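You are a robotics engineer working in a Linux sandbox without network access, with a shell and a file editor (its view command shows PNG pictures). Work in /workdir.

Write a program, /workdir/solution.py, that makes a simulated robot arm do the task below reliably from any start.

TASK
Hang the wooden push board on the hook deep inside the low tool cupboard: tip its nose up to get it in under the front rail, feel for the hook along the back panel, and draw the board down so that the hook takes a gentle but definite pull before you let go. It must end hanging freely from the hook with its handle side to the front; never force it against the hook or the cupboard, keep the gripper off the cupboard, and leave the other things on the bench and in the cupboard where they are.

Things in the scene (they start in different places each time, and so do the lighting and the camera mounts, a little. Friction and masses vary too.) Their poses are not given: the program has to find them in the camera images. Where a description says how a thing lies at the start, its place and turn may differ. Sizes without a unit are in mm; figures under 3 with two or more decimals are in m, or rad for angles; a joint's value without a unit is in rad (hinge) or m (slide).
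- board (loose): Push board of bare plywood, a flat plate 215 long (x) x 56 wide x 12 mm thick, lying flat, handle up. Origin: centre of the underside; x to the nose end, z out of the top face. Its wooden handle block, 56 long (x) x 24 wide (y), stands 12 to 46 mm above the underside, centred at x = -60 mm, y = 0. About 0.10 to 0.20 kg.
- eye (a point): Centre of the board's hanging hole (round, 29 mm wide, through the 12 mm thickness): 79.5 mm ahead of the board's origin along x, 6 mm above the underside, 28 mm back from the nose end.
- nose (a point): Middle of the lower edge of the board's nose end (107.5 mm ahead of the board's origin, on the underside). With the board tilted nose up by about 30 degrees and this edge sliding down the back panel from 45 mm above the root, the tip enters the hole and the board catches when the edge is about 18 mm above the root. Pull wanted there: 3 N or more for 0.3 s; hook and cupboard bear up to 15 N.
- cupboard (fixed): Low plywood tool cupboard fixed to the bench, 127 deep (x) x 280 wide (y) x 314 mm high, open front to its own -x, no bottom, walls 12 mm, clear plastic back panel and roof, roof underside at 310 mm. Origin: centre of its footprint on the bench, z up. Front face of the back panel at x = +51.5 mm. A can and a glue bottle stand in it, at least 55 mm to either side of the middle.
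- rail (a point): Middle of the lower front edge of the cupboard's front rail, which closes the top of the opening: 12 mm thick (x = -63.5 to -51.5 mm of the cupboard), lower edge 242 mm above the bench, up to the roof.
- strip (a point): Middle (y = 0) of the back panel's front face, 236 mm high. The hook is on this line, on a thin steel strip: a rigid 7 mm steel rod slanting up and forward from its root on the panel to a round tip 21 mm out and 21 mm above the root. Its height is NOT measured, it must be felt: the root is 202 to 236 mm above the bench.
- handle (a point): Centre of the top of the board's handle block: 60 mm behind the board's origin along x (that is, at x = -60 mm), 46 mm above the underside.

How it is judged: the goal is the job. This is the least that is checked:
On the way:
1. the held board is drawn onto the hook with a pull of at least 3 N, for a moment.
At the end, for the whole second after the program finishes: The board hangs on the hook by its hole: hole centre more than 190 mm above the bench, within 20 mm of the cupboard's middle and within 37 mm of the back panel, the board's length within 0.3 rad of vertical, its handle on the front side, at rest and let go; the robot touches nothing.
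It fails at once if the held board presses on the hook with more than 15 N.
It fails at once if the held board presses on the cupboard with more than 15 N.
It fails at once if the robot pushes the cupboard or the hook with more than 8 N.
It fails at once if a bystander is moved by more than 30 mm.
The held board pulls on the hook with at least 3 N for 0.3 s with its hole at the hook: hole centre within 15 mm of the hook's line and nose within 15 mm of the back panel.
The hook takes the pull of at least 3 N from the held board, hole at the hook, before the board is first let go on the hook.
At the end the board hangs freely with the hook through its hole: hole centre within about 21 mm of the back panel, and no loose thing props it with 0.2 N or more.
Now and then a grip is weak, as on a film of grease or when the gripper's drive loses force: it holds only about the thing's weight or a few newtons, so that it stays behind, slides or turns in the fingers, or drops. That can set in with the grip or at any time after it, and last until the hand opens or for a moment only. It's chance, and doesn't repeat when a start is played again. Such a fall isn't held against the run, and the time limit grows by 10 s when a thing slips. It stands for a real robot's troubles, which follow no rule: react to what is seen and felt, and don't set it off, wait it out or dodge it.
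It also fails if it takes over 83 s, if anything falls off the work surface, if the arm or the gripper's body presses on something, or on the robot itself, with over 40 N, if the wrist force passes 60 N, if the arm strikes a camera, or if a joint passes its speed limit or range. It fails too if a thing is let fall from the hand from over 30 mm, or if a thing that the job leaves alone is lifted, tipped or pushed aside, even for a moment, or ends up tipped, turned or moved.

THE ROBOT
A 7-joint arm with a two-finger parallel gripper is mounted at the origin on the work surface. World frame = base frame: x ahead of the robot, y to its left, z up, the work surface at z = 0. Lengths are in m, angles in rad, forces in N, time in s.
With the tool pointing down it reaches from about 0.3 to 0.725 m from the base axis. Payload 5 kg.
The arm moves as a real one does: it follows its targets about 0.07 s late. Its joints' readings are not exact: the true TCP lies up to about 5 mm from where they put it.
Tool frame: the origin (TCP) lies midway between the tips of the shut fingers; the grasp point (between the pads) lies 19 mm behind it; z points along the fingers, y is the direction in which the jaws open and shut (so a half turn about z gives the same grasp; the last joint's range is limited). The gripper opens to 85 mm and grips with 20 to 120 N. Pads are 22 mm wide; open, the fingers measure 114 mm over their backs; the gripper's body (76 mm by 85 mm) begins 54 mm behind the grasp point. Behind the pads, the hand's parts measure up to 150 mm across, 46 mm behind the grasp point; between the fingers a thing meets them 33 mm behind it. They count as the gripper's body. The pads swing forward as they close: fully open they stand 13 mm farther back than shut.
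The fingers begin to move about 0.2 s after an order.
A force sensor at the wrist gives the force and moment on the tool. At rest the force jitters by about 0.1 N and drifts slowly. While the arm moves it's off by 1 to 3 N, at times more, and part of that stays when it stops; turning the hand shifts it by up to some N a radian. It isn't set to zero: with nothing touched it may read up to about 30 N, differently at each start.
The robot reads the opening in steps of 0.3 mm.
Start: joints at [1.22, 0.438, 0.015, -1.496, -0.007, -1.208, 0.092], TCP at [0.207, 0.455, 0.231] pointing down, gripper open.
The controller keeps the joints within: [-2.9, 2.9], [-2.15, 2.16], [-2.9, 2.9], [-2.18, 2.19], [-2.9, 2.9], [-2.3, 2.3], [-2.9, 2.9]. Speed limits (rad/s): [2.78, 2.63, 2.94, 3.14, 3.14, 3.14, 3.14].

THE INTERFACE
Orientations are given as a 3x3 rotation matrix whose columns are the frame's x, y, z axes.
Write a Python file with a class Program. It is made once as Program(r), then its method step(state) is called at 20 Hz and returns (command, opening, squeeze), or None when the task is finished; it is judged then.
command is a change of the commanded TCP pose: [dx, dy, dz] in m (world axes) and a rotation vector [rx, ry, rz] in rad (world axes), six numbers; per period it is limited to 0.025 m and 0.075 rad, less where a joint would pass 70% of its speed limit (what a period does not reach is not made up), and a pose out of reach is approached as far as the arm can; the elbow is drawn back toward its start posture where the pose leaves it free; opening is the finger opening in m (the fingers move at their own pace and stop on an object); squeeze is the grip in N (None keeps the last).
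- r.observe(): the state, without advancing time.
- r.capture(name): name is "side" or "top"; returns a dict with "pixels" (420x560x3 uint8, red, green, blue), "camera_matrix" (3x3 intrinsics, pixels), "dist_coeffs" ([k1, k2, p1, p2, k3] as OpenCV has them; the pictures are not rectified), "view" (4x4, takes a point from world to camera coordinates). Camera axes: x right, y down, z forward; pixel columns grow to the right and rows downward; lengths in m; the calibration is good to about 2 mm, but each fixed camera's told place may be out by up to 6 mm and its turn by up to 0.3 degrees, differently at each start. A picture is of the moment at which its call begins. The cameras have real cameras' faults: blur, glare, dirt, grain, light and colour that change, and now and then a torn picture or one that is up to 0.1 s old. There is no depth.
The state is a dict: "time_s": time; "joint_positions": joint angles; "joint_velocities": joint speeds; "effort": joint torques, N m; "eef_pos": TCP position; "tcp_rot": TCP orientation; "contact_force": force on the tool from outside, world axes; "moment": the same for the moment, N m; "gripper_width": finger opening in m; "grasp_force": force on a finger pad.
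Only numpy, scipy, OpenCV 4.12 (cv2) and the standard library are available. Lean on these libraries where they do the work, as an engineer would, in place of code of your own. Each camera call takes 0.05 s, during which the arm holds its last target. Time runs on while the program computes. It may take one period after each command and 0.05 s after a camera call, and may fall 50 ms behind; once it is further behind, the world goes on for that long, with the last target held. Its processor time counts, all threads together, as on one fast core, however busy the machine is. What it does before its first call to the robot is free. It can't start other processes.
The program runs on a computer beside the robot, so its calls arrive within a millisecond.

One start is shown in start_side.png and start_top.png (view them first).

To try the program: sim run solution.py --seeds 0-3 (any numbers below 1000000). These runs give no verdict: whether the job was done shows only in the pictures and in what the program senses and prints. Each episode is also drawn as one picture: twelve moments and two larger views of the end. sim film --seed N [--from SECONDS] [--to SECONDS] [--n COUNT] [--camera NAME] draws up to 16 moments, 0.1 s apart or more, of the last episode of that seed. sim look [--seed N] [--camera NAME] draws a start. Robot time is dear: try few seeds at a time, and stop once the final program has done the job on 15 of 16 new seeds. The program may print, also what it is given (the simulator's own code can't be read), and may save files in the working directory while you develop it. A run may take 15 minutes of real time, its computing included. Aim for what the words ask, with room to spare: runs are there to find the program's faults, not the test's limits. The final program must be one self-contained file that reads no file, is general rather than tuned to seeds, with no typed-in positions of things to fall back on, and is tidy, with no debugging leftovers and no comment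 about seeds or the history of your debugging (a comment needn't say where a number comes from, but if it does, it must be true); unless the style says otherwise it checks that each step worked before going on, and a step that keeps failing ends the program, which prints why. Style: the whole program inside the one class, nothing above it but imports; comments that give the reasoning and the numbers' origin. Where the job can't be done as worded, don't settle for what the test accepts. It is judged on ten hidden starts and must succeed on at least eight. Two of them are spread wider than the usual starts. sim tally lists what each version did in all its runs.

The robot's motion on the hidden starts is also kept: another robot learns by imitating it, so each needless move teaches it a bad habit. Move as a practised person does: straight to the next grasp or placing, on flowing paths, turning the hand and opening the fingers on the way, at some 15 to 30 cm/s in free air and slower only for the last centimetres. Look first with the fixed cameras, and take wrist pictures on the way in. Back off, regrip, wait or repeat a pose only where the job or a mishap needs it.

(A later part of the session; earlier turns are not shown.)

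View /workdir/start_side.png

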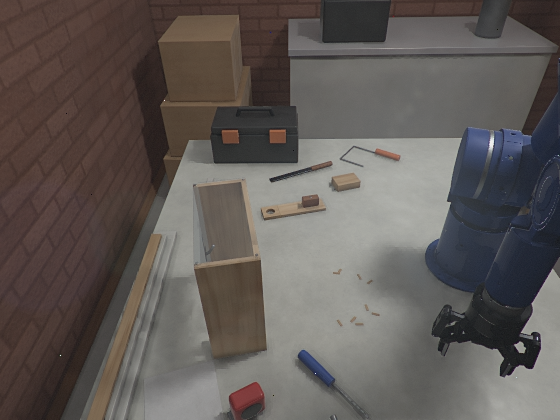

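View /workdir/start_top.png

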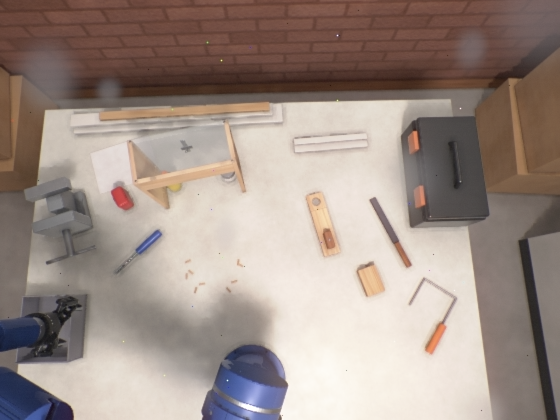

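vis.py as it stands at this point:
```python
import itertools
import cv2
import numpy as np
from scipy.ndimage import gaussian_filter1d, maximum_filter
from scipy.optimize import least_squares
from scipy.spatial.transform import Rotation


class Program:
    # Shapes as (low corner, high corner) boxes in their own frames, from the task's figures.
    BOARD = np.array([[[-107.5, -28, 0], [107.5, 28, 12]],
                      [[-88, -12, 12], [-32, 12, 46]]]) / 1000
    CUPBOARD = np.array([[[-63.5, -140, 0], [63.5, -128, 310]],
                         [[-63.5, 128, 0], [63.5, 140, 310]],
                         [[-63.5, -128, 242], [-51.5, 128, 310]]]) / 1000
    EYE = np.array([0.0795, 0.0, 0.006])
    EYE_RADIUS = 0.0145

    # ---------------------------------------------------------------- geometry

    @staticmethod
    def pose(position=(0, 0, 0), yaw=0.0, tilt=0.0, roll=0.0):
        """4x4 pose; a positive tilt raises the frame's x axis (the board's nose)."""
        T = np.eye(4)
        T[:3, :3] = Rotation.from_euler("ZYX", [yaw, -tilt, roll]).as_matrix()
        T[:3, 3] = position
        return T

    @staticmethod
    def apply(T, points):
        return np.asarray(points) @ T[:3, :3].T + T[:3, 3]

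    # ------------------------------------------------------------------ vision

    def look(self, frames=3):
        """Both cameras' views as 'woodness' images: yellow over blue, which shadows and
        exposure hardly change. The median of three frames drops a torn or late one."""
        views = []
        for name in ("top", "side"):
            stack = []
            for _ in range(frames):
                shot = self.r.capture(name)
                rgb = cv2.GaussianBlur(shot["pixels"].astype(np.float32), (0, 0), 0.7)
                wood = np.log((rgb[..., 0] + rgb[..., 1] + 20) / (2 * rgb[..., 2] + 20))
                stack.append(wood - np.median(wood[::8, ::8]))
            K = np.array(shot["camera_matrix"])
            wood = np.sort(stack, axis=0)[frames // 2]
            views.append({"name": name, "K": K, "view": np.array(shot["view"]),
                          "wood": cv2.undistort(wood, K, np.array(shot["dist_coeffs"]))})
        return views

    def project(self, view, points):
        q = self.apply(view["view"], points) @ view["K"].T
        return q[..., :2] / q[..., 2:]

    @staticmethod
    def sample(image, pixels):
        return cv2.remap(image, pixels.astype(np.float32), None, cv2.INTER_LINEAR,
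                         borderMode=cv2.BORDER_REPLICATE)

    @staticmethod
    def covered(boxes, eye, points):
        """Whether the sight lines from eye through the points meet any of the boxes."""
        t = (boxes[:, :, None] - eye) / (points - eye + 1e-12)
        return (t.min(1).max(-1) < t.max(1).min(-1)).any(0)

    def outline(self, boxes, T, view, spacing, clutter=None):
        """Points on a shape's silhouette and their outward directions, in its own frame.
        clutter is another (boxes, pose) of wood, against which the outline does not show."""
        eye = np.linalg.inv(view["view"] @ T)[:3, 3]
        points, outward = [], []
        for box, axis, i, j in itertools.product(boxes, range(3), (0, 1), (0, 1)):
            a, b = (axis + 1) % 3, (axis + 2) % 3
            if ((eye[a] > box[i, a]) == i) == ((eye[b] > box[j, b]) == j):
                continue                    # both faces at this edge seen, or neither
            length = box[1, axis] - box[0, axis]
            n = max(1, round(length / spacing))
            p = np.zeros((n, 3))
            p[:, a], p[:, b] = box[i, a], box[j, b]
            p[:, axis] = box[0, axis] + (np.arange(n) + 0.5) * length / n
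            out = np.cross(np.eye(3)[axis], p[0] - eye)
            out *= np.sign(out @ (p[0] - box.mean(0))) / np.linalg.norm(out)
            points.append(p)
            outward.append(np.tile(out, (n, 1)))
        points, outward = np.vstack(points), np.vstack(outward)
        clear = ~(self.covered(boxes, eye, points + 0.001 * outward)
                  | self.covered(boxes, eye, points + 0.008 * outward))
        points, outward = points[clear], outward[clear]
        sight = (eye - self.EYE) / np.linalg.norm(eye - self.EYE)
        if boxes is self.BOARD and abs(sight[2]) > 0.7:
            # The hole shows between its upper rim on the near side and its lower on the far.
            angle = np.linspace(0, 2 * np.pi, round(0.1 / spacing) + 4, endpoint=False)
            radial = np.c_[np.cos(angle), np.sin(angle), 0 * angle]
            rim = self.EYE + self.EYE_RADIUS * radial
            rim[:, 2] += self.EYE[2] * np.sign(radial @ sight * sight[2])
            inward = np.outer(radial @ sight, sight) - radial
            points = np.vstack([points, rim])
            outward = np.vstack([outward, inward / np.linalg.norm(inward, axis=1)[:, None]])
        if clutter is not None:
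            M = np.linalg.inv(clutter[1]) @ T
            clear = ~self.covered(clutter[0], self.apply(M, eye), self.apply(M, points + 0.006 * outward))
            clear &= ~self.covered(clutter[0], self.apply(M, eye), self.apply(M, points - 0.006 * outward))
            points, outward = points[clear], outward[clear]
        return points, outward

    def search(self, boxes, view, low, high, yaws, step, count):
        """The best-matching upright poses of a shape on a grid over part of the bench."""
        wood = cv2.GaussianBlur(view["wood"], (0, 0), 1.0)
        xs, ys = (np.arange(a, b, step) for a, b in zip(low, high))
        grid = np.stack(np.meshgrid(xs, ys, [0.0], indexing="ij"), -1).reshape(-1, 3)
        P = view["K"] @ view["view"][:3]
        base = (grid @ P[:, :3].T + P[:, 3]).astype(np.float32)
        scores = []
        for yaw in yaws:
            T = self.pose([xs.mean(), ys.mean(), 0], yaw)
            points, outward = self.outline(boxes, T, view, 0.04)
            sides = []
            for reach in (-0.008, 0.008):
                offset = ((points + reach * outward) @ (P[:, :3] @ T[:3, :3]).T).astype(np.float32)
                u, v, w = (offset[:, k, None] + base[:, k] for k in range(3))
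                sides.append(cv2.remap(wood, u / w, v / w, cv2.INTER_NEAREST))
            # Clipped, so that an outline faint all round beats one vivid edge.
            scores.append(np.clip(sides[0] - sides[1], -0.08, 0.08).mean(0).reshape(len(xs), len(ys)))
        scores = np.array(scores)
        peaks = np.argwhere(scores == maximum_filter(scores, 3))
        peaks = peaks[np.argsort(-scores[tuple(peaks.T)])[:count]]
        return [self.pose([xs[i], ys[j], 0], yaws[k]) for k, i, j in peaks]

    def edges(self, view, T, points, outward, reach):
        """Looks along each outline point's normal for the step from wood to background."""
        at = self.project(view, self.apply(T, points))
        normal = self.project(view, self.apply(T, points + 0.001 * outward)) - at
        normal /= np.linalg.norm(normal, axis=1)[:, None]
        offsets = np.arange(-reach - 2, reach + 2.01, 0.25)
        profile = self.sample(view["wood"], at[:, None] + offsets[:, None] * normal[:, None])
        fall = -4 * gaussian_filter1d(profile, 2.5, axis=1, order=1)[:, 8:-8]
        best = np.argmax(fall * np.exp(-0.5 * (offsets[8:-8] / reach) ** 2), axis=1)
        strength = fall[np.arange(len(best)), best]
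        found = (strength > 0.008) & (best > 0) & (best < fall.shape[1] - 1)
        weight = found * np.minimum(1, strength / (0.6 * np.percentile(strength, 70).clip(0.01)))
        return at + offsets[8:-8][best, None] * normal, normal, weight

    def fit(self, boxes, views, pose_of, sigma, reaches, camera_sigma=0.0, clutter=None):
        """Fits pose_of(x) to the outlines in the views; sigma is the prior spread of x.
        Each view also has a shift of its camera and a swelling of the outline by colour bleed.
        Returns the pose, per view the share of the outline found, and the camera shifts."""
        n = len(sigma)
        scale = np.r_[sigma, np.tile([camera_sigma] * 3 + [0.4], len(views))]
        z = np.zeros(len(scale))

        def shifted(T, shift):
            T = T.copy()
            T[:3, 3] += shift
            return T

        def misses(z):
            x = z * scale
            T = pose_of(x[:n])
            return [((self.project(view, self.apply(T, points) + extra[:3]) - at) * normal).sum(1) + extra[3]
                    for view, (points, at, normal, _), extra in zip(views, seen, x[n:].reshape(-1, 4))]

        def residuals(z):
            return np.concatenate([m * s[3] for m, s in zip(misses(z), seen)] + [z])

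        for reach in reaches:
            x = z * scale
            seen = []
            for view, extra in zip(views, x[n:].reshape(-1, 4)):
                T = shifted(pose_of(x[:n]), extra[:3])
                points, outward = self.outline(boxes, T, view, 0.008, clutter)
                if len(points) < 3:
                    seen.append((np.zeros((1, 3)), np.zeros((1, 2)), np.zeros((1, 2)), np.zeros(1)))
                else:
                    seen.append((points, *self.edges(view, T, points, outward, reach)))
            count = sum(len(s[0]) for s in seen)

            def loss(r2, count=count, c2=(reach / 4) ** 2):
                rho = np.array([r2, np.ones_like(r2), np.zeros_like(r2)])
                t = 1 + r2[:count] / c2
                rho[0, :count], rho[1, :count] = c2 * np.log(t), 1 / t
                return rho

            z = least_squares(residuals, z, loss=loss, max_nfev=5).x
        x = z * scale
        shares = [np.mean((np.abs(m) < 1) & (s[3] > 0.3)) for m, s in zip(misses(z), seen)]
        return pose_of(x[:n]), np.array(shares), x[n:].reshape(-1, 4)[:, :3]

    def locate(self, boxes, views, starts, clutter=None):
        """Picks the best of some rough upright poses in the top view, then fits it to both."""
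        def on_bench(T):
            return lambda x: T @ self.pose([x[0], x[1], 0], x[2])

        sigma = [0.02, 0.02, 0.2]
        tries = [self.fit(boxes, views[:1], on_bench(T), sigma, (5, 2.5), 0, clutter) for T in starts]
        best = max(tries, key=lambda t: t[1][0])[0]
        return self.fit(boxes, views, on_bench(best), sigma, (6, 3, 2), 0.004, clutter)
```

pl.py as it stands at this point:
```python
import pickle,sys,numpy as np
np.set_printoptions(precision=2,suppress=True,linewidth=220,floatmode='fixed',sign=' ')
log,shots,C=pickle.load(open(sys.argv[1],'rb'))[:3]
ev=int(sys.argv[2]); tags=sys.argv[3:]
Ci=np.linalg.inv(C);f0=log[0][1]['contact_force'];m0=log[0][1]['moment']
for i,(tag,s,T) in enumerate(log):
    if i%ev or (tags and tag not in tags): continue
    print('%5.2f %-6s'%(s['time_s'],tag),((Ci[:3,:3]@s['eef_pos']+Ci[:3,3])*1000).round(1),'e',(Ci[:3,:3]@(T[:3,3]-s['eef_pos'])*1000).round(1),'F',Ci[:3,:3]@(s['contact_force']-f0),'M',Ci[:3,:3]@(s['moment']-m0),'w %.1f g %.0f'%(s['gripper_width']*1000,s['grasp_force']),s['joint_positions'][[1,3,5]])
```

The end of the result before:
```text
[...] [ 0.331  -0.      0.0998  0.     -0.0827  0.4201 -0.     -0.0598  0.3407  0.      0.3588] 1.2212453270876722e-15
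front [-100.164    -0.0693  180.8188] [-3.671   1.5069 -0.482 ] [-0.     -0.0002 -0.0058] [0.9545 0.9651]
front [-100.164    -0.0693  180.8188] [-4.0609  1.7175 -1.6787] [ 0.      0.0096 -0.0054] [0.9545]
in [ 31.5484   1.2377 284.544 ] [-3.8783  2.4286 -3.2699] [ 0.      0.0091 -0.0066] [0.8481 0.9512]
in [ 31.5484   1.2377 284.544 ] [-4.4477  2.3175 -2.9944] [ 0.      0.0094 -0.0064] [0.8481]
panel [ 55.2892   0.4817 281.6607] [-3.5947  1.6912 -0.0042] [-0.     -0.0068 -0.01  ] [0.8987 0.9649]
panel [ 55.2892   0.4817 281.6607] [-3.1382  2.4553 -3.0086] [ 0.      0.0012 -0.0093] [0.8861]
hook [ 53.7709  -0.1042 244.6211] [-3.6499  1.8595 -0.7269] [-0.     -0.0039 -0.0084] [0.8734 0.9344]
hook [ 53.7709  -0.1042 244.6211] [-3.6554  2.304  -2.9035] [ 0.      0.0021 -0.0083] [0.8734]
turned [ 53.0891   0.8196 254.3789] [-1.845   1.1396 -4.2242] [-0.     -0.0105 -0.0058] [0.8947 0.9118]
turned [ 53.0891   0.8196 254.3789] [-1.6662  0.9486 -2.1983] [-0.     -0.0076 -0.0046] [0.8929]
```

```bash
cd /workdir; cat > solution.py <<'E'
import itertools

import cv2
import numpy as np
from scipy.interpolate import BSpline
from scipy.ndimage import gaussian_filter1d, maximum_filter
from scipy.optimize import least_squares
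from scipy.spatial.transform import Rotation


class Program:
    """Hangs the push board on the hook in the tool cupboard.

    Cupboard and board are found by fitting their outlines to both cameras' pictures. The held
    board is measured once more in front of the cupboard: seen by the same cameras, their errors
    and the arm's drop out. Panel and hook are then found by touch, the board is swung down about
    the hook, drawn onto it and let go.

    The job is a generator that yields one TCP pose (4x4) per period. Units: m, rad, N, s.
    """

    class Mishap(Exception):
        """A step did not work; the job may be tried again."""

    class Failure(Exception):
        """The job cannot go on."""

    # From the task's figures. Shapes are (low corner, high corner) boxes in their own frames;
    # of the cupboard only the wood shows: both side walls and the rail.
    BOARD = np.array([[[-107.5, -28, 0], [107.5, 28, 12]],
                      [[-88, -12, 12], [-32, 12, 46]]]) / 1000
    CUPBOARD = np.array([[[-63.5, -140, 0], [63.5, -128, 310]],
                         [[-63.5, 128, 0], [63.5, 140, 310]],
                         [[-63.5, -128, 242], [-51.5, 128, 310]]]) / 1000
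    EYE = np.array([0.0795, 0.0, 0.006])
    EYE_RADIUS = 0.0145
    NOSE = np.array([0.1075, 0.0, 0.0])
    PANEL_X = 0.0515
    PERIOD = 0.05

    # TCP in the board's frame: pads on the middle of the handle, tips 13 mm above the plate.
    GRASP = np.array([-0.063, 0.0, 0.025])
    PAD = np.array([0.0, 0.0, -0.011])      # middle of the pads' hold on the handle, tool frame
    WRIST = np.array([0.0, 0.0, -0.359])    # wrist centre, tool frame, fitted to joint readings
    FIRM, LIGHT = 120.0, 20.0               # the long board turns in anything but a firm grip

    # The way in, as the nose's (x, z, tilt) in the cupboard's frame. At 36 degrees, a little
    # over the task's 30, the board has 12 mm above it to the rail and as much below it to the
    # highest hook, and the hook's tip meets the hole nearer its middle.
    TILT = np.radians(36)
    FRONT = (-0.095, 0.155, np.radians(18))
    UNDER_RAIL = (-0.035, 0.222, TILT)
    OVER_HOOK = (0.040, 0.281, TILT)        # 45 mm above the highest root
    LOWEST_CATCH = 0.212                    # 18 mm above the lowest root, less 8 mm for errors

    PULL = 5.5                              # well clear of both the 3 N wanted and the 15 N borne
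    TOUCH = 0.1                             # N m: under 1 N at the nose, ten times the jitter

    def __init__(self, r):
        self.r = r
        self.opening, self.squeeze = 0.07, self.FIRM
        self.target = None                  # commanded TCP pose
        self.cupboard = None                # its pose
        self.camera_shift = {}              # per camera, what fitting the cupboard corrected
        self.hold = None                    # the board's pose in the tool frame, while held
        self.grasp = None                   # the same, as it was planned
        self.script = self.run()

    def step(self, state):
        self.read(state)
        if self.target is None:
            self.target = self.tcp.copy()
        goal = next(self.script, None)
        if goal is None:
            return None
        turn = Rotation.from_matrix(goal[:3, :3] @ self.target[:3, :3].T).as_rotvec()
        command = np.r_[goal[:3, 3] - self.target[:3, 3], turn]
        self.target = goal
        return command, self.opening, self.squeeze

    def read(self, state):
        self.tcp = self.pose(state["eef_pos"])
        self.tcp[:3, :3] = state["tcp_rot"]
        self.wrench = np.array([state["contact_force"], state["moment"]], float)
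        self.width = state["gripper_width"]
        self.pad_force = state["grasp_force"]

    # ----------------------------------------------------------------- the job

    def run(self):
        try:
            views = self.find_cupboard()
            for _ in range(4):
                try:
                    if self.hold is None:
                        board = self.find_board(views or self.look())
                        views = None
                        yield from self.pick(board)
                        yield from self.carry(board)
                    self.measure_hold()
                    if self.slipped():
                        raise self.Mishap("the board has moved in the fingers")
                    yield from self.enter()
                    catch = yield from self.feel_for_hook()
                    yield from self.hang(catch)
                    return
                except self.Mishap as mishap:
                    print("Mishap:", mishap)
                    yield from self.recover()
            raise self.Failure("four tries went wrong")
        except self.Failure as failure:
            print("Stopped:", failure)

    def pick(self, board):
        """Grips the handle with the hand leaning toward the nose, so that the hand is still
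        well above level, and the arm off the bench, when the board hangs."""
        for lean in np.arange(0.3, -0.01, -0.05):
            tool = self.pose(self.GRASP, 0, -lean, np.pi)
            wrist = self.apply(board @ tool, self.WRIST)
            gap = np.abs(self.in_cupboard(wrist)[:2]) - self.CUPBOARD[1, 1, :2]
            if np.hypot(*wrist[:2]) < 0.71 and gap.max() > 0.07:
                break
        else:
            raise self.Failure("the board's handle is out of the hand's reach")
        grasp = board @ tool
        path = [grasp @ self.pose([0, 0, -back]) for back in (0.12, 0.045, 0)]

        # Passing a front corner of the cupboard, keep the hand 130 mm in front of it.
        start, end = self.in_cupboard(self.target[:3, 3]), self.in_cupboard(path[0][:3, 3])
        corner = np.copysign(0.18, end[1])
        if min(start[1], end[1]) < corner < max(start[1], end[1]):
            part = (corner - start[1]) / (end[1] - start[1])
            via = self.between(self.target, path[0], part)
            too_near = max(0, self.in_cupboard(via[:3, 3])[0] + 0.195)
            path.insert(0, self.moved(via, [-too_near, 0, 0]))
        self.opening, self.squeeze = 0.07, self.FIRM
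        if not (yield from self.glide(path, limit=20)):
            raise self.Mishap("the hand met something on its way to the handle")

        self.opening = 0.0
        for _ in range(24):
            yield self.target
            if self.pad_force > 0.7 * self.FIRM:
                break
        yield self.target
        if not 0.018 < self.width < 0.028 or self.pad_force < 0.5 * self.FIRM:
            raise self.Mishap("no firm grip on the 24 mm handle")
        self.hold = self.grasp = np.linalg.inv(tool)

    def carry(self, board):
        """Lifts the board over the things on the bench and round the cupboard's corner."""
        x, y, _ = self.in_cupboard(self.apply(board, self.NOSE))
        side = y if abs(y) < 0.2 else np.copysign(0.1 + abs(y) / 2, y)
        path = [self.moved(self.target, [0, 0, 0.075]),
                self.nose_at(min(x, -0.11), 0.11, np.radians(8), side),
                self.nose_at(*self.FRONT)]
        if not (yield from self.glide(path, limit=12)):
            raise self.Mishap("the board met something on its way to the cupboard")
        yield from self.settle()

    def enter(self):
        """Tips the nose up, passes under the rail and touches the back panel."""
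        path = [self.nose_at(*self.UNDER_RAIL), self.nose_at(*self.OVER_HOOK)]
        if not (yield from self.glide(path, speed=0.15, brake=0.15, last=0.009, limit=8)):
            raise self.Mishap("the board met something on its way in")
        history = []
        while self.nose()[0] < self.PANEL_X + 0.008 and len(history) < 70:
            history.append(self.wrench)
            self.zero = np.median(history[-9:-1] or history, axis=0)
            force, moment = self.load()
            # The first periods still shake from the braking, and are 8 mm short of the panel.
            if len(history) > 6 and moment[1] > self.TOUCH or force[0] < -4:
                break
            yield self.nudge([0.009 * self.PERIOD, 0, 0])
        else:
            raise self.Mishap("the back panel was not felt")
        if self.nose()[0] < self.PANEL_X - 0.008:
            raise self.Mishap("the nose met something short of the back panel")
        yield self.nudge([-0.0025, 0, 0])

    def feel_for_hook(self):
        """Slides the nose down the panel until the board catches; returns where the nose is.
        Seen from the wrist sensor, panel and hook tip the hand in opposite senses."""
        for _ in range(160):
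            force, moment = self.load()
            if moment[1] < -1.2 * self.TOUCH or force[2] > 4:
                break
            if self.nose()[2] < self.LOWEST_CATCH:
                raise self.Mishap("the hook was not felt")
            if abs(moment[1]) < self.TOUCH / 2:
                self.zero += 0.05 * (self.wrench - self.zero)       # follow the sensor's drift
            ease = 0.0001 if moment[1] > self.TOUCH else 0.0
            yield self.nudge([-ease, 0, -0.012 * self.PERIOD])
        else:
            raise self.Mishap("the arm did not follow down the panel")
        catch = self.nose()
        self.pulled = yield from self.draw_down(self.TILT, 0.006)
        return catch

    def draw_down(self, tilt, travel):
        """Draws the board down until the hook has taken the pull for half a second.
        Returns False if the hand travels on instead: the handle slides in the fingers."""
        along = np.array([np.cos(tilt), 0, np.sin(tilt)])
        start, held = self.tcp[2, 3], 0
        for _ in range(70):
            force = self.load()[0]
            size, pull = np.linalg.norm(force), force @ along
            # A rod through the hole pulls along the board; a tip under the plate pushes across.
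            if size > 4 and pull < 0.4 * size:
                raise self.Mishap("the board rests on the hook's tip, not in the hole")
            held = held + 1 if pull > 3.8 else 0
            if held >= 10:
                return True
            if start - self.tcp[2, 3] > travel and (held == 0 or start - self.tcp[2, 3] > 2 * travel):
                break
            yield self.nudge([0, 0, -np.clip(0.00005 * (self.PULL - size), -0.0006, 0.0003)])
        return False

    def hang(self, catch):
        """Swings the hooked board down, draws it onto the hook, lets go and withdraws."""
        # From 72 degrees the board's middle sinks only 5 mm on its own, and the hand's wide
        # parts are still outside the cupboard. The hand leans back 57 degrees at most.
        lean = np.arcsin(-self.hold[2, 0])
        tilt = min(np.radians(72), lean + np.radians(57))
        try:
            yield from self.swing_down(catch, tilt)
            self.pulled |= yield from self.seat(tilt)
        except self.Mishap as mishap:
            print("Mishap:", mishap)
        self.hold, self.opening = None, 0.045
        yield self.nudge([0, 0, 0.001])
        for _ in range(20):
            if self.width > 0.04:
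                break
            yield self.target
        else:
            raise self.Failure("the fingers did not open")
        yield from self.glide([self.moved(self.target, [-0.055, 0, 0.045])], speed=0.2)
        if not self.hanging():
            raise self.Failure("the board is not seen hanging on the hook")
        if not self.pulled:
            raise self.Failure("the board hangs, but the grip slid before the pull was sure")
        print("Done: the board hangs on the hook.")

    def swing_down(self, catch, tilt):
        """Turns the board about its nose, 4 mm clear above the rod, giving way to any load."""
        def rest(a):
            # Height of the nose when the bar ahead of the hole (13.5 x 12 mm) lies on the rod.
            return 0.0135 * (np.cos(a) + np.sin(a)) + 0.012 * max(0, np.sin(a) - np.cos(a))

        give = np.zeros(3)
        start = self.in_cupboard(self.apply(self.target @ self.hold, self.NOSE))
        for part in np.linspace(0, 1, 45)[1:]:
            self.check_grip()
            force = self.load()[0]
            size = np.linalg.norm(force)
            if size > 4:                    # turning the hand alone shifts the reading by less
                give += force / size * min(0.0002 * (size - 4), 0.001)
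            give *= 0.97
            angle = self.TILT + (tilt - self.TILT) * (1 - np.cos(np.pi * part)) / 2
            clear = np.array([start[0] - 0.001, start[1], catch[2] + 0.004 + rest(angle) - rest(self.TILT)])
            x, y, z = start + (clear - start) * min(1, 6 * part) + give
            yield self.nose_at(x, z, angle, y)

    def seat(self, tilt):
        """Lowers the swung board onto the rod and draws it down."""
        history = []
        for _ in range(40):
            history.append(self.wrench)
            self.zero = np.median(history[-9:-1] or history, axis=0)
            if len(history) > 2 and self.load()[0][2] > 1.5:
                break
            yield self.nudge([0, 0, -0.006 * self.PERIOD])
        return (yield from self.draw_down(tilt, 0.006))

    # ---------------------------------------------------------------- recovery

    def recover(self):
        """Ends in front of the cupboard with the board well held, or with the hand empty and
        out of the cameras' way."""
        try:
            if self.hold is not None:
                yield from self.settle()
                self.measure_hold()
                yield from self.back_out()
                if not self.slipped():
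                    return
                yield from self.lay_down()
        except self.Mishap as mishap:
            print("Mishap:", mishap)
            if self.hold is not None:
                raise self.Failure("the held board cannot be got clear")
        # Low down or inside the cupboard the fingers open little and leave along their length.
        self.opening = 0.05
        for _ in range(10):
            if self.width < 0.04:
                yield self.target
        bearing = np.arctan2(self.tcp[1, 3], self.tcp[0, 3]) + 0.65
        lookout = self.pose([0.36 * np.cos(bearing), 0.36 * np.sin(bearing), 0.22], 0, 0, np.pi)
        yield from self.glide([self.target @ self.pose([0, 0, -0.08]), lookout], limit=20)
        yield from self.settle()
        if self.hanging():
            raise self.Failure("the board slipped onto the hook before it was pulled")

    def back_out(self):
        """Takes the held board off the hook, if it is there, and out of the cupboard."""
        x, _, z = self.nose()
        if x > 0.02 and z > self.LOWEST_CATCH:
            for way in ([0, 0, np.clip(self.OVER_HOOK[1] - z, 0.001, 0.03)], [-0.025, 0, -0.008]):
                if not (yield from self.glide([self.moved(self.target, way)], speed=0.015, limit=8)):
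                    raise self.Mishap("the board is stuck at the hook")
        if not self.slipped():
            path = [self.nose_at(*self.UNDER_RAIL)] * (x > self.UNDER_RAIL[0]) + [self.nose_at(*self.FRONT)]
        else:
            back = max(self.nose()[0] + 0.1, self.in_cupboard(self.tcp[:3, 3])[0] + 0.16)
            if back < 0.02:
                return
            path = [self.moved(self.target, [-back, 0, 0])]
        if not (yield from self.glide(path, speed=0.12, limit=8)):
            raise self.Mishap("the board met something on its way out")
        yield from self.settle()
        self.measure_hold()

    def lay_down(self):
        """Lays a slipped board flat: nose on the bench first, then the handle in an arc about
        it. The grip is eased so that the board can turn back between the pads."""
        self.squeeze = self.LIGHT
        board = self.tcp @ self.hold
        yaw = np.arctan2(-board[0, 1], board[1, 1])
        tilt = np.arctan2(board[2, 0], board[0, 0] * np.cos(yaw) + board[1, 0] * np.sin(yaw))
        nose = self.apply(board, self.NOSE) * [1, 1, 0]
        pad = self.apply(np.linalg.inv(self.hold), self.PAD) - self.NOSE
        upright = self.pose(yaw=yaw) @ np.linalg.inv(self.grasp)
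        path = []
        for part in (0, 0.33, 0.67, 1):
            T = self.between(self.target, upright, part)
            on_bench = self.pose(nose + [0, 0, 0.002], yaw, np.clip(tilt, -1.1, -0.1) * (1 - part))
            T[:3, 3] = self.apply(on_bench, pad) - T[:3, :3] @ self.PAD
            path.append(T)
        yield from self.glide(path, speed=0.12, limit=15)
        self.hold = None

    def slipped(self):
        """Whether the board has turned or slid by more than the measurement can be out."""
        change = np.linalg.inv(self.grasp) @ self.hold
        turn = Rotation.from_matrix(change[:3, :3]).magnitude()
        return turn > 0.08 or np.linalg.norm(self.apply(change, self.GRASP) - self.GRASP) > 0.018

    def check_grip(self):
        if self.hold is not None and self.width < 0.014:
            self.hold = None
            raise self.Mishap("the board has left the fingers")

    # ------------------------------------------------------------------ motion

    def glide(self, poses, speed=0.28, brake=0.35, last=0.004, limit=np.inf):
        """Flows along a spline steered by the poses and reaches the final one at speed last.
        Returns False at once if the force changes by more than limit."""
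        first = Rotation.from_matrix(self.target[:3, :3])
        control = np.array([np.r_[T[:3, 3], (Rotation.from_matrix(T[:3, :3]) * first.inv()).as_rotvec()]
                            for T in [self.target, *poses]])
        degree = min(2, len(poses))
        knots = np.pad(np.linspace(0, 1, len(control) - degree + 1), degree, "edge")
        path = BSpline(knots, control, degree)(np.linspace(0, 1, 200))
        # A turn counts as the way it takes 0.25 m from the TCP.
        strides = np.linalg.norm(np.diff(path, axis=0) * np.repeat([1, 0.25], 3), axis=1)
        way = np.r_[0, np.cumsum(strides)]
        force, at, v = self.wrench[0], 0.0, 0.0
        while at < way[-1]:
            self.check_grip()
            if np.linalg.norm(self.wrench[0] - force) > limit:
                yield self.tcp
                return False
            v = min(speed, v + 0.7 * self.PERIOD, np.sqrt(last ** 2 + 2 * brake * (way[-1] - at)))
            at += v * self.PERIOD
            x = [np.interp(at, way, column) for column in path.T]
            T = self.pose(x[:3])
            T[:3, :3] = (Rotation.from_rotvec(x[3:]) * first).as_matrix()
            yield T
        return True

    def settle(self):
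        """Lets the arm, which follows 0.07 s late, come to rest for a picture."""
        for _ in range(2):
            yield self.target

    def nudge(self, way):
        self.check_grip()
        return self.moved(self.target, way)

    def load(self):
        """Force and moment since the sensor was last zeroed, in the cupboard's axes."""
        return (self.wrench - self.zero) @ self.cupboard[:3, :3]

    # ---------------------------------------------------------------- geometry

    @staticmethod
    def pose(position=(0, 0, 0), yaw=0.0, tilt=0.0, roll=0.0):
        """4x4 pose; a positive tilt raises the frame's x axis (the board's nose)."""
        T = np.eye(4)
        T[:3, :3] = Rotation.from_euler("ZYX", [yaw, -tilt, roll]).as_matrix()
        T[:3, 3] = position
        return T

    @staticmethod
    def apply(T, points):
        return np.asarray(points) @ T[:3, :3].T + T[:3, 3]

    @staticmethod
    def between(A, B, part):
        T = A + part * (B - A)
        T[:3, :3] = (Rotation.from_matrix(B[:3, :3] @ A[:3, :3].T) ** part).as_matrix() @ A[:3, :3]
        return T

    def in_cupboard(self, point):
        return self.apply(np.linalg.inv(self.cupboard), point)

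    def moved(self, T, way):
        """The pose T shifted along the cupboard's axes."""
        return self.pose(self.cupboard[:3, :3] @ way) @ T

    def nose(self):
        """Where the held board's nose is, in the cupboard's frame."""
        return self.in_cupboard(self.apply(self.tcp @ self.hold, self.NOSE))

    def board_at(self, x, z, tilt, y=0.0):
        """The pose of a board with its nose at a place in the cupboard's frame."""
        return self.cupboard @ self.pose([x, y, z], 0, tilt) @ self.pose(-self.NOSE)

    def nose_at(self, x, z, tilt, y=0.0):
        """The TCP pose that puts the held board there."""
        return self.board_at(x, z, tilt, y) @ np.linalg.inv(self.hold)

    # ----------------------------------------------------------- finding things

    def find_cupboard(self):
        """Looks over the far half of the bench for a cupboard that opens toward the robot."""
        for _ in range(3):
            views = self.look()
            starts = self.search(self.CUPBOARD, views[0], (0.45, -0.25), (0.86, 0.5),
                                 np.arange(-0.8, 0.81, 0.08), 3)
            T, shares, shifts = self.locate(self.CUPBOARD, views, starts)
            if shares[0] > 0.55 and shares[1] > 0.4:
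                self.cupboard = T
                for view, shift in zip(views, shifts):
                    self.camera_shift[view["name"]] = shift
                    view["view"] = view["view"] @ self.pose(shift)
                return views
        raise self.Failure("the cupboard was not found")

    def find_board(self, views):
        """Looks for the board, handle up and turned any way, within the arm's reach."""
        for _ in range(3):
            starts = self.search(self.BOARD, views[0], (0.2, -0.6), (0.76, 0.45),
                                 np.arange(-np.pi, np.pi, 0.12), 6)
            T, shares, _ = self.locate(self.BOARD, views, starts)
            if shares[0] > 0.6:
                return T
            views = self.look()
        raise self.Failure("the board was not found lying on the bench")

    def measure_hold(self):
        """Measures the board's pose in the hand. Between the flat pads it can only turn about
        the jaws' axis and slide; the arm's and cameras' errors add a small shift."""
        for _ in range(3):
            views = self.look()
            self.read(self.r.observe())
            self.check_grip()
            if np.linalg.norm(self.target[:3, 3] - self.tcp[:3, 3]) > 0.006:
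                self.target = self.tcp.copy()       # the arm could not reach what was ordered
            board = self.tcp @ self.hold
            T, shares = self.fit_board(views, board)
            if shares.min() < 0.6:
                pad = self.apply(np.linalg.inv(self.hold), self.PAD)
                turned = [board @ self.pose(pad, 0, turn) @ self.pose([slide, 0, 0] - pad)
                          for turn in np.arange(-2.2, 1.0, 0.05) for slide in (-0.012, 0.012)]
                best = max(turned, key=lambda T: sum(self.contrast(view, T) for view in views))
                T, shares = max((T, shares), self.fit_board(views, best), key=lambda f: f[1].sum())
            if shares.mean() > 0.3:
                self.hold = np.linalg.inv(self.tcp) @ T
                return
        raise self.Failure("the board is not seen in the hand")

    def hanging(self):
        """Whether the board is seen through the roof, hanging on the back panel's middle."""
        for _ in range(2):
            views = self.look()[:1]
            for z in (0.235, 0.26):
                T, shares = self.fit_board(views, self.board_at(self.PANEL_X, z, np.pi / 2))
                x, y, z = self.in_cupboard(self.apply(T, self.EYE))
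                if shares[0] > 0.3 and abs(y) < 0.02 and x > self.PANEL_X - 0.021 and z > 0.19:
                    return True
        return False

    def fit_board(self, views, T):
        def pose_of(x):
            return T @ self.pose(self.EYE + x[:3], x[3], x[4]) @ self.pose(-self.EYE)

        return self.fit(self.BOARD, views, pose_of, [0.008, 0.006, 0.006, 0.01, 0.03], (7, 3, 2), 0.0005)[:2]

    def locate(self, boxes, views, starts):
        """Picks the best of some rough upright poses in the top view, then fits it to both."""
        def on_bench(T):
            return lambda x: T @ self.pose([x[0], x[1], 0], x[2])

        sigma = [0.02, 0.02, 0.2]
        tries = [self.fit(boxes, views[:1], on_bench(T), sigma, (5, 2.5), 0) for T in starts]
        best = max(tries, key=lambda t: t[1][0])[0]
        return self.fit(boxes, views, on_bench(best), sigma, (6, 3, 2), 0.004)

    # ---------------------------------------------------------- outline fitting

    def look(self):
        """The top and side views as images of yellow over blue, which is high on wood and which
        shadows and exposure hardly change. The median of three drops a torn or late picture."""
        views = []
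        for name in ("side", "top"):
            stack = []
            for _ in range(3):
                shot = self.r.capture(name)
                rgb = cv2.GaussianBlur(shot["pixels"].astype(np.float32), (0, 0), 0.7)
                wood = np.log((rgb[..., 0] + rgb[..., 1] + 20) / (2 * rgb[..., 2] + 20))
                stack.append(wood - np.median(wood[::8, ::8]))
            a, b, c = stack
            wood = np.clip(c, np.minimum(a, b), np.maximum(a, b))
            K = np.array(shot["camera_matrix"])
            views.append({"name": name, "K": K,
                          "view": shot["view"] @ self.pose(self.camera_shift.get(name, (0, 0, 0))),
                          "wood": cv2.undistort(wood, K, np.array(shot["dist_coeffs"]))})
        return views[::-1]

    def project(self, view, points):
        q = self.apply(view["view"], points) @ view["K"].T
        return q[..., :2] / q[..., 2:]

    @staticmethod
    def sample(view, pixels):
        return cv2.remap(view["wood"], pixels.astype(np.float32), None, cv2.INTER_LINEAR,
                         borderMode=cv2.BORDER_REPLICATE)

    @staticmethod
    def covered(boxes, eye, points):
        """Whether the sight lines from eye through the points meet any of the boxes."""
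        t = (boxes[:, :, None] - eye) / (points - eye + 1e-12)
        return (t.min(1).max(-1) < t.max(1).min(-1)).any(0)

    def outline(self, boxes, T, view, spacing):
        """Points on a shape's silhouette and their outward directions, in its own frame."""
        eye = np.linalg.inv(view["view"] @ T)[:3, 3]
        points, outward = [], []
        for box, axis, i, j in itertools.product(boxes, range(3), (0, 1), (0, 1)):
            a, b = (axis + 1) % 3, (axis + 2) % 3
            if ((eye[a] > box[i, a]) == i) == ((eye[b] > box[j, b]) == j):
                continue                    # both faces at this edge are seen, or neither
            length = box[1, axis] - box[0, axis]
            n = max(1, round(length / spacing))
            p = np.zeros((n, 3))
            p[:, a], p[:, b] = box[i, a], box[j, b]
            p[:, axis] = box[0, axis] + (np.arange(n) + 0.5) * length / n
            out = np.cross(np.eye(3)[axis], p[0] - eye)
            out *= np.sign(out @ (p[0] - box.mean(0))) / np.linalg.norm(out)
            points.append(p)
            outward.append(np.tile(out, (n, 1)))
        points, outward = np.vstack(points), np.vstack(outward)
        clear = ~(self.covered(boxes, eye, points + 0.001 * outward)
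                  | self.covered(boxes, eye, points + 0.008 * outward))
        points, outward = points[clear], outward[clear]
        sight = (eye - self.EYE) / np.linalg.norm(eye - self.EYE)
        if boxes is self.BOARD and abs(sight[2]) > 0.7:
            # The hole shows between its upper rim on the near side and its lower on the far.
            angle = np.linspace(0, 2 * np.pi, round(0.1 / spacing) + 4, endpoint=False)
            radial = np.c_[np.cos(angle), np.sin(angle), 0 * angle]
            rim = self.EYE + self.EYE_RADIUS * radial
            rim[:, 2] += self.EYE[2] * np.sign(radial @ sight * sight[2])
            inward = np.outer(radial @ sight, sight) - radial
            points = np.vstack([points, rim])
            outward = np.vstack([outward, inward / np.linalg.norm(inward, axis=1)[:, None]])
        return points, outward

    def shows(self, boxes, T, view, points, outward):
        """Which of the board's outline points are not in line with the cupboard's wood."""
        if boxes is self.CUPBOARD:
            return np.ones(len(points), bool)
        eye = self.in_cupboard(np.linalg.inv(view["view"])[:3, 3])
        inside, outside = (self.covered(self.CUPBOARD, eye, self.in_cupboard(self.apply(T, points + d * outward)))
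                           for d in (-0.006, 0.006))
        return ~(inside | outside)

    def contrast(self, view, T):
        """How well a rough pose of the board has wood just inside its outline and none outside."""
        points, outward = self.outline(self.BOARD, T, view, 0.025)
        pairs = points[:, None] + outward[:, None] * [[-0.008], [0.008]]
        inside, outside = self.sample(view, self.project(view, self.apply(T, pairs))).T
        return np.mean(np.clip(inside - outside, -0.08, 0.08) * self.shows(self.BOARD, T, view, points, outward))

    def search(self, boxes, view, low, high, yaws, count):
        """The upright poses of a shape, on a 10 mm grid, with the best contrast across it."""
        wood = cv2.GaussianBlur(view["wood"], (0, 0), 1.0)
        xs, ys = (np.arange(a, b, 0.01) for a, b in zip(low, high))
        grid = np.stack(np.meshgrid(xs, ys, [0.0], indexing="ij"), -1).reshape(-1, 3)
        P = view["K"] @ view["view"][:3]
        base = (grid @ P[:, :3].T + P[:, 3]).astype(np.float32)
        scores = []
        for yaw in yaws:
            T = self.pose([xs.mean(), ys.mean(), 0], yaw)
            points, outward = self.outline(boxes, T, view, 0.04)
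            sides = []
            for reach in (-0.008, 0.008):
                offset = ((points + reach * outward) @ (P[:, :3] @ T[:3, :3]).T).astype(np.float32)
                u, v, w = (offset[:, k, None] + base[:, k] for k in range(3))
                sides.append(cv2.remap(wood, u / w, v / w, cv2.INTER_NEAREST))
            # Clipped, so that an outline faint all round beats one vivid edge.
            scores.append(np.clip(sides[0] - sides[1], -0.08, 0.08).mean(0).reshape(len(xs), len(ys)))
        scores = np.array(scores)
        peaks = np.argwhere(scores == maximum_filter(scores, 3))
        peaks = peaks[np.argsort(-scores[tuple(peaks.T)])[:count]]
        return [self.pose([xs[i], ys[j], 0], yaws[k]) for k, i, j in peaks]

    def edges(self, boxes, T, view, reach):
        """Looks up to reach pixels across the outline for the step from wood to background.
        Returns the outline's points, the steps' pixels, their normals and their weights."""
        points, outward = self.outline(boxes, T, view, 0.008)
        at = self.project(view, self.apply(T, points))
        normal = self.project(view, self.apply(T, points + 0.001 * outward)) - at
        normal /= np.linalg.norm(normal, axis=1)[:, None]
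        offsets = np.arange(-reach - 2, reach + 2.01, 0.25)
        profile = self.sample(view, at[:, None] + offsets[:, None] * normal[:, None])
        fall = -4 * gaussian_filter1d(profile, 2.5, axis=1, order=1)[:, 8:-8]      # per pixel
        offsets = offsets[8:-8]
        best = np.argmax(fall * np.exp(-0.5 * (offsets / reach) ** 2), axis=1)
        strength = fall[np.arange(len(best)), best] * self.shows(boxes, T, view, points, outward)
        found = (strength > 0.008) & (best > 0) & (best < len(offsets) - 1)
        weight = found * np.minimum(1, strength / (0.6 * max(0.01, np.percentile(strength, 70))))
        return points, at + offsets[best, None] * normal, normal, weight

    def fit(self, boxes, views, pose_of, sigma, reaches, camera_sigma):
        """Fits pose_of(x) to the outlines in the views; sigma is the prior spread of x.
        Each view also gets a shift of its camera and a swelling of the outline by colour bleed.
        Returns the pose, per view the share of the outline found, and the cameras' shifts."""
        n = len(sigma)
        scale = np.r_[sigma, np.tile([camera_sigma] * 3 + [0.4], len(views))]

        def unpack(z):
            x = z * scale
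            return pose_of(x[:n]), x[n:].reshape(-1, 4)

        def misses(z):
            T, extras = unpack(z)
            return [((self.project(view, self.apply(T, points) + extra[:3]) - at) * normal).sum(1) + extra[3]
                    for view, (points, at, normal, _), extra in zip(views, seen, extras)]

        def residuals(z, tolerance):
            # Cauchy loss on the edges, so that stray ones count little; none on the priors.
            miss = np.concatenate([m * s[3] for m, s in zip(misses(z), seen)])
            return np.r_[np.sign(miss) * tolerance * np.sqrt(np.log1p((miss / tolerance) ** 2)), z]

        z = np.zeros(len(scale))
        for reach in reaches:
            T, extras = unpack(z)
            seen = [self.edges(boxes, self.pose(extra[:3]) @ T, view, reach)
                    for view, extra in zip(views, extras)]
            z = least_squares(residuals, z, args=(reach / 4,), max_nfev=6).x
        shares = np.array([np.mean((np.abs(m) < 1) & (s[3] > 0.3)) for m, s in zip(misses(z), seen)])
        T, extras = unpack(z)
        return T, shares, extras[:, :3]
E
cat > devtail.py <<'E'

import pickle, os, sys, glob
Base = Program
class Program(Base):
    def __init__(s, r):
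        s.log=[]; s.shots=[]; s.fits=[]
        outer=s
        class W:
            def observe(w): return r.observe()
            def capture(w,n):
                c=r.capture(n); outer.shots.append((n,c,outer.tcp.copy())); return c
        Base.__init__(s, W())
    def fit_board(s,v,T):
        o=Base.fit_board(s,v,T); s.fits.append((len(s.shots),T,o)); return o
    def measure_hold(s):
        Base.measure_hold(s)
        ch=np.linalg.inv(s.grasp)@s.hold
        print('hold',((s.apply(ch,s.GRASP)-s.GRASP)*1000).round(1),Rotation.from_matrix(ch[:3,:3]).as_rotvec().round(3),s.fits[-1][2][1].round(2),'t=%.1f'%s.log[-1][1]['time_s'])
    def inject(s,tag,out): return out
    def step(s, st):
        out=Base.step(s,st)
        g=s.script; names=[]
        while g is not None and getattr(g,'gi_frame',None) is not None:
            names.append(g.gi_code.co_name); g=g.gi_yieldfrom
        tag='/'.join(n[:5] for n in names[1:])
        s.log.append((tag,st,s.target.copy(),None if s.hold is None else s.nose(),s.load() if hasattr(s,'zero') else np.zeros((2,3))))
        if out is None:
            import hashlib
            name='data/r_%s.pkl'%hashlib.md5(np.array(s.log[0][1]['contact_force']).tobytes()).hexdigest()[:5]
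            pickle.dump((s.log,s.shots,s.cupboard,s.fits),open(name,'wb'))
            import itertools as it
            txt=[]
            for k,grp in it.groupby(s.log,key=lambda l:l[0]):
                grp=list(grp)
                if k.startswith(('feel','hang/sw','hang/se')) or k=='enter': txt.append('%s %.1fs %.1fN'%(k,len(grp)*.05,max(np.linalg.norm(l[4][0]) for l in grp)))
            print(name,s.cupboard[:2,3].round(3),'; '.join(txt),'hang share',s.fits[-1][2][1].round(2) if s.fits else None,'q4 %.2f'%min(l[1]['joint_positions'][3] for l in s.log))
            return None
        return s.inject(tag,out)
E
cat > pl.py <<'E'
import pickle,sys,numpy as np
np.set_printoptions(precision=2,suppress=True,linewidth=220,floatmode='fixed',sign=' ')
log,shots,C,fits=pickle.load(open('data/r_%s.pkl'%sys.argv[1],'rb'))
ev=int(sys.argv[2]); t0,t1=map(float,sys.argv[3:5])
Ci=np.linalg.inv(C)
for i,(tag,s,T,n,L) in enumerate(log):
    if i%ev or not t0<=s['time_s']<=t1: continue
    f=lambda v,p=1:' '.join('%6.*f'%(p,x) for x in v)
    print('%5.2f %-16s'%(s['time_s'],tag),'n' if n is not None else 'p',f(n*1000 if n is not None else (Ci[:3,:3]@s['eef_pos']+Ci[:3,3])*1000),'|e',f(Ci[:3,:3]@(T[:3,3]-s['eef_pos'])*1000),'|F',f(L[0]),'|M',f(L[1],2),'w %.1f g %.0f'%(s['gripper_width']*1000,s['grasp_force']))
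E
cat solution.py devtail.py > dev.py; sim run dev.py --seeds 1-3
```

```text
seed 1: ran (21.25 s, 0.3 s of it while the program computed)
  peaks (forces smoothed over 0.04 s; joint_speed as a share of its limit): {'wrist_N': 8.61, 'joint_speed': 0.69}
  printed:
    hold [0.1 4.6 1.9] [-0.    -0.007 -0.013] [0.92 0.93] t=7.7
    Done: the board hangs on the hook.
    data/r_1ec8f.pkl [0.662 0.168] enter 1.4s 2.0N; feel_ 2.4s 2.1N; feel_/draw_ 0.9s 8.7N; hang/swing 2.2s 9.4N; hang/seat 1.2s 2.1N; hang/seat/draw_ 0.7s 6.0N hang share [0.7] q4 -2.18
seed 2: ran (22.82 s, 0.32 s of it while the program computed)
  peaks (forces smoothed over 0.04 s; joint_speed as a share of its limit): {'wrist_N': 10.46, 'joint_speed': 0.34}
  printed:
    hold [-3.7  5.2 -1.4] [-0.    -0.007 -0.01 ] [0.94 0.89] t=7.2
    Done: the board hangs on the hook.
    data/r_96778.pkl [0.628 0.056] enter 1.3s 2.8N; feel_ 4.2s 6.8N; feel_/draw_ 0.9s 8.9N; hang/swing 2.2s 9.0N; hang/seat 0.1s 2.2N; hang/seat/draw_ 2.1s 10.9N hang share [0.79] q4 -2.18
seed 3: ran (20.96 s, 0.41 s of it while the program computed)
  peaks (forces smoothed over 0.04 s; joint_speed as a share of its limit): {'wrist_N': 8.5, 'joint_speed': 0.54}
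  printed:
    hold [-3.5  0.6  0.7] [-0.     0.001  0.004] [0.92 0.96] t=7.5
    Done: the board hangs on the hook.
    data/r_2240b.pkl [0.642 0.122] enter 1.2s 2.2N; feel_ 3.6s 2.4N; feel_/draw_ 0.8s 7.7N; hang/swing 2.2s 7.9N; hang/seat 0.4s 1.7N; hang/seat/draw_ 0.5s 6.9N hang share [0.83] q4 -2.18
seed 1 drawn, picture: /workdir/pics/film_16_1.png
seed 2 drawn, picture: /workdir/pics/film_16_2.png
seed 3 drawn, picture: /workdir/pics/film_16_3.png
3 run
```

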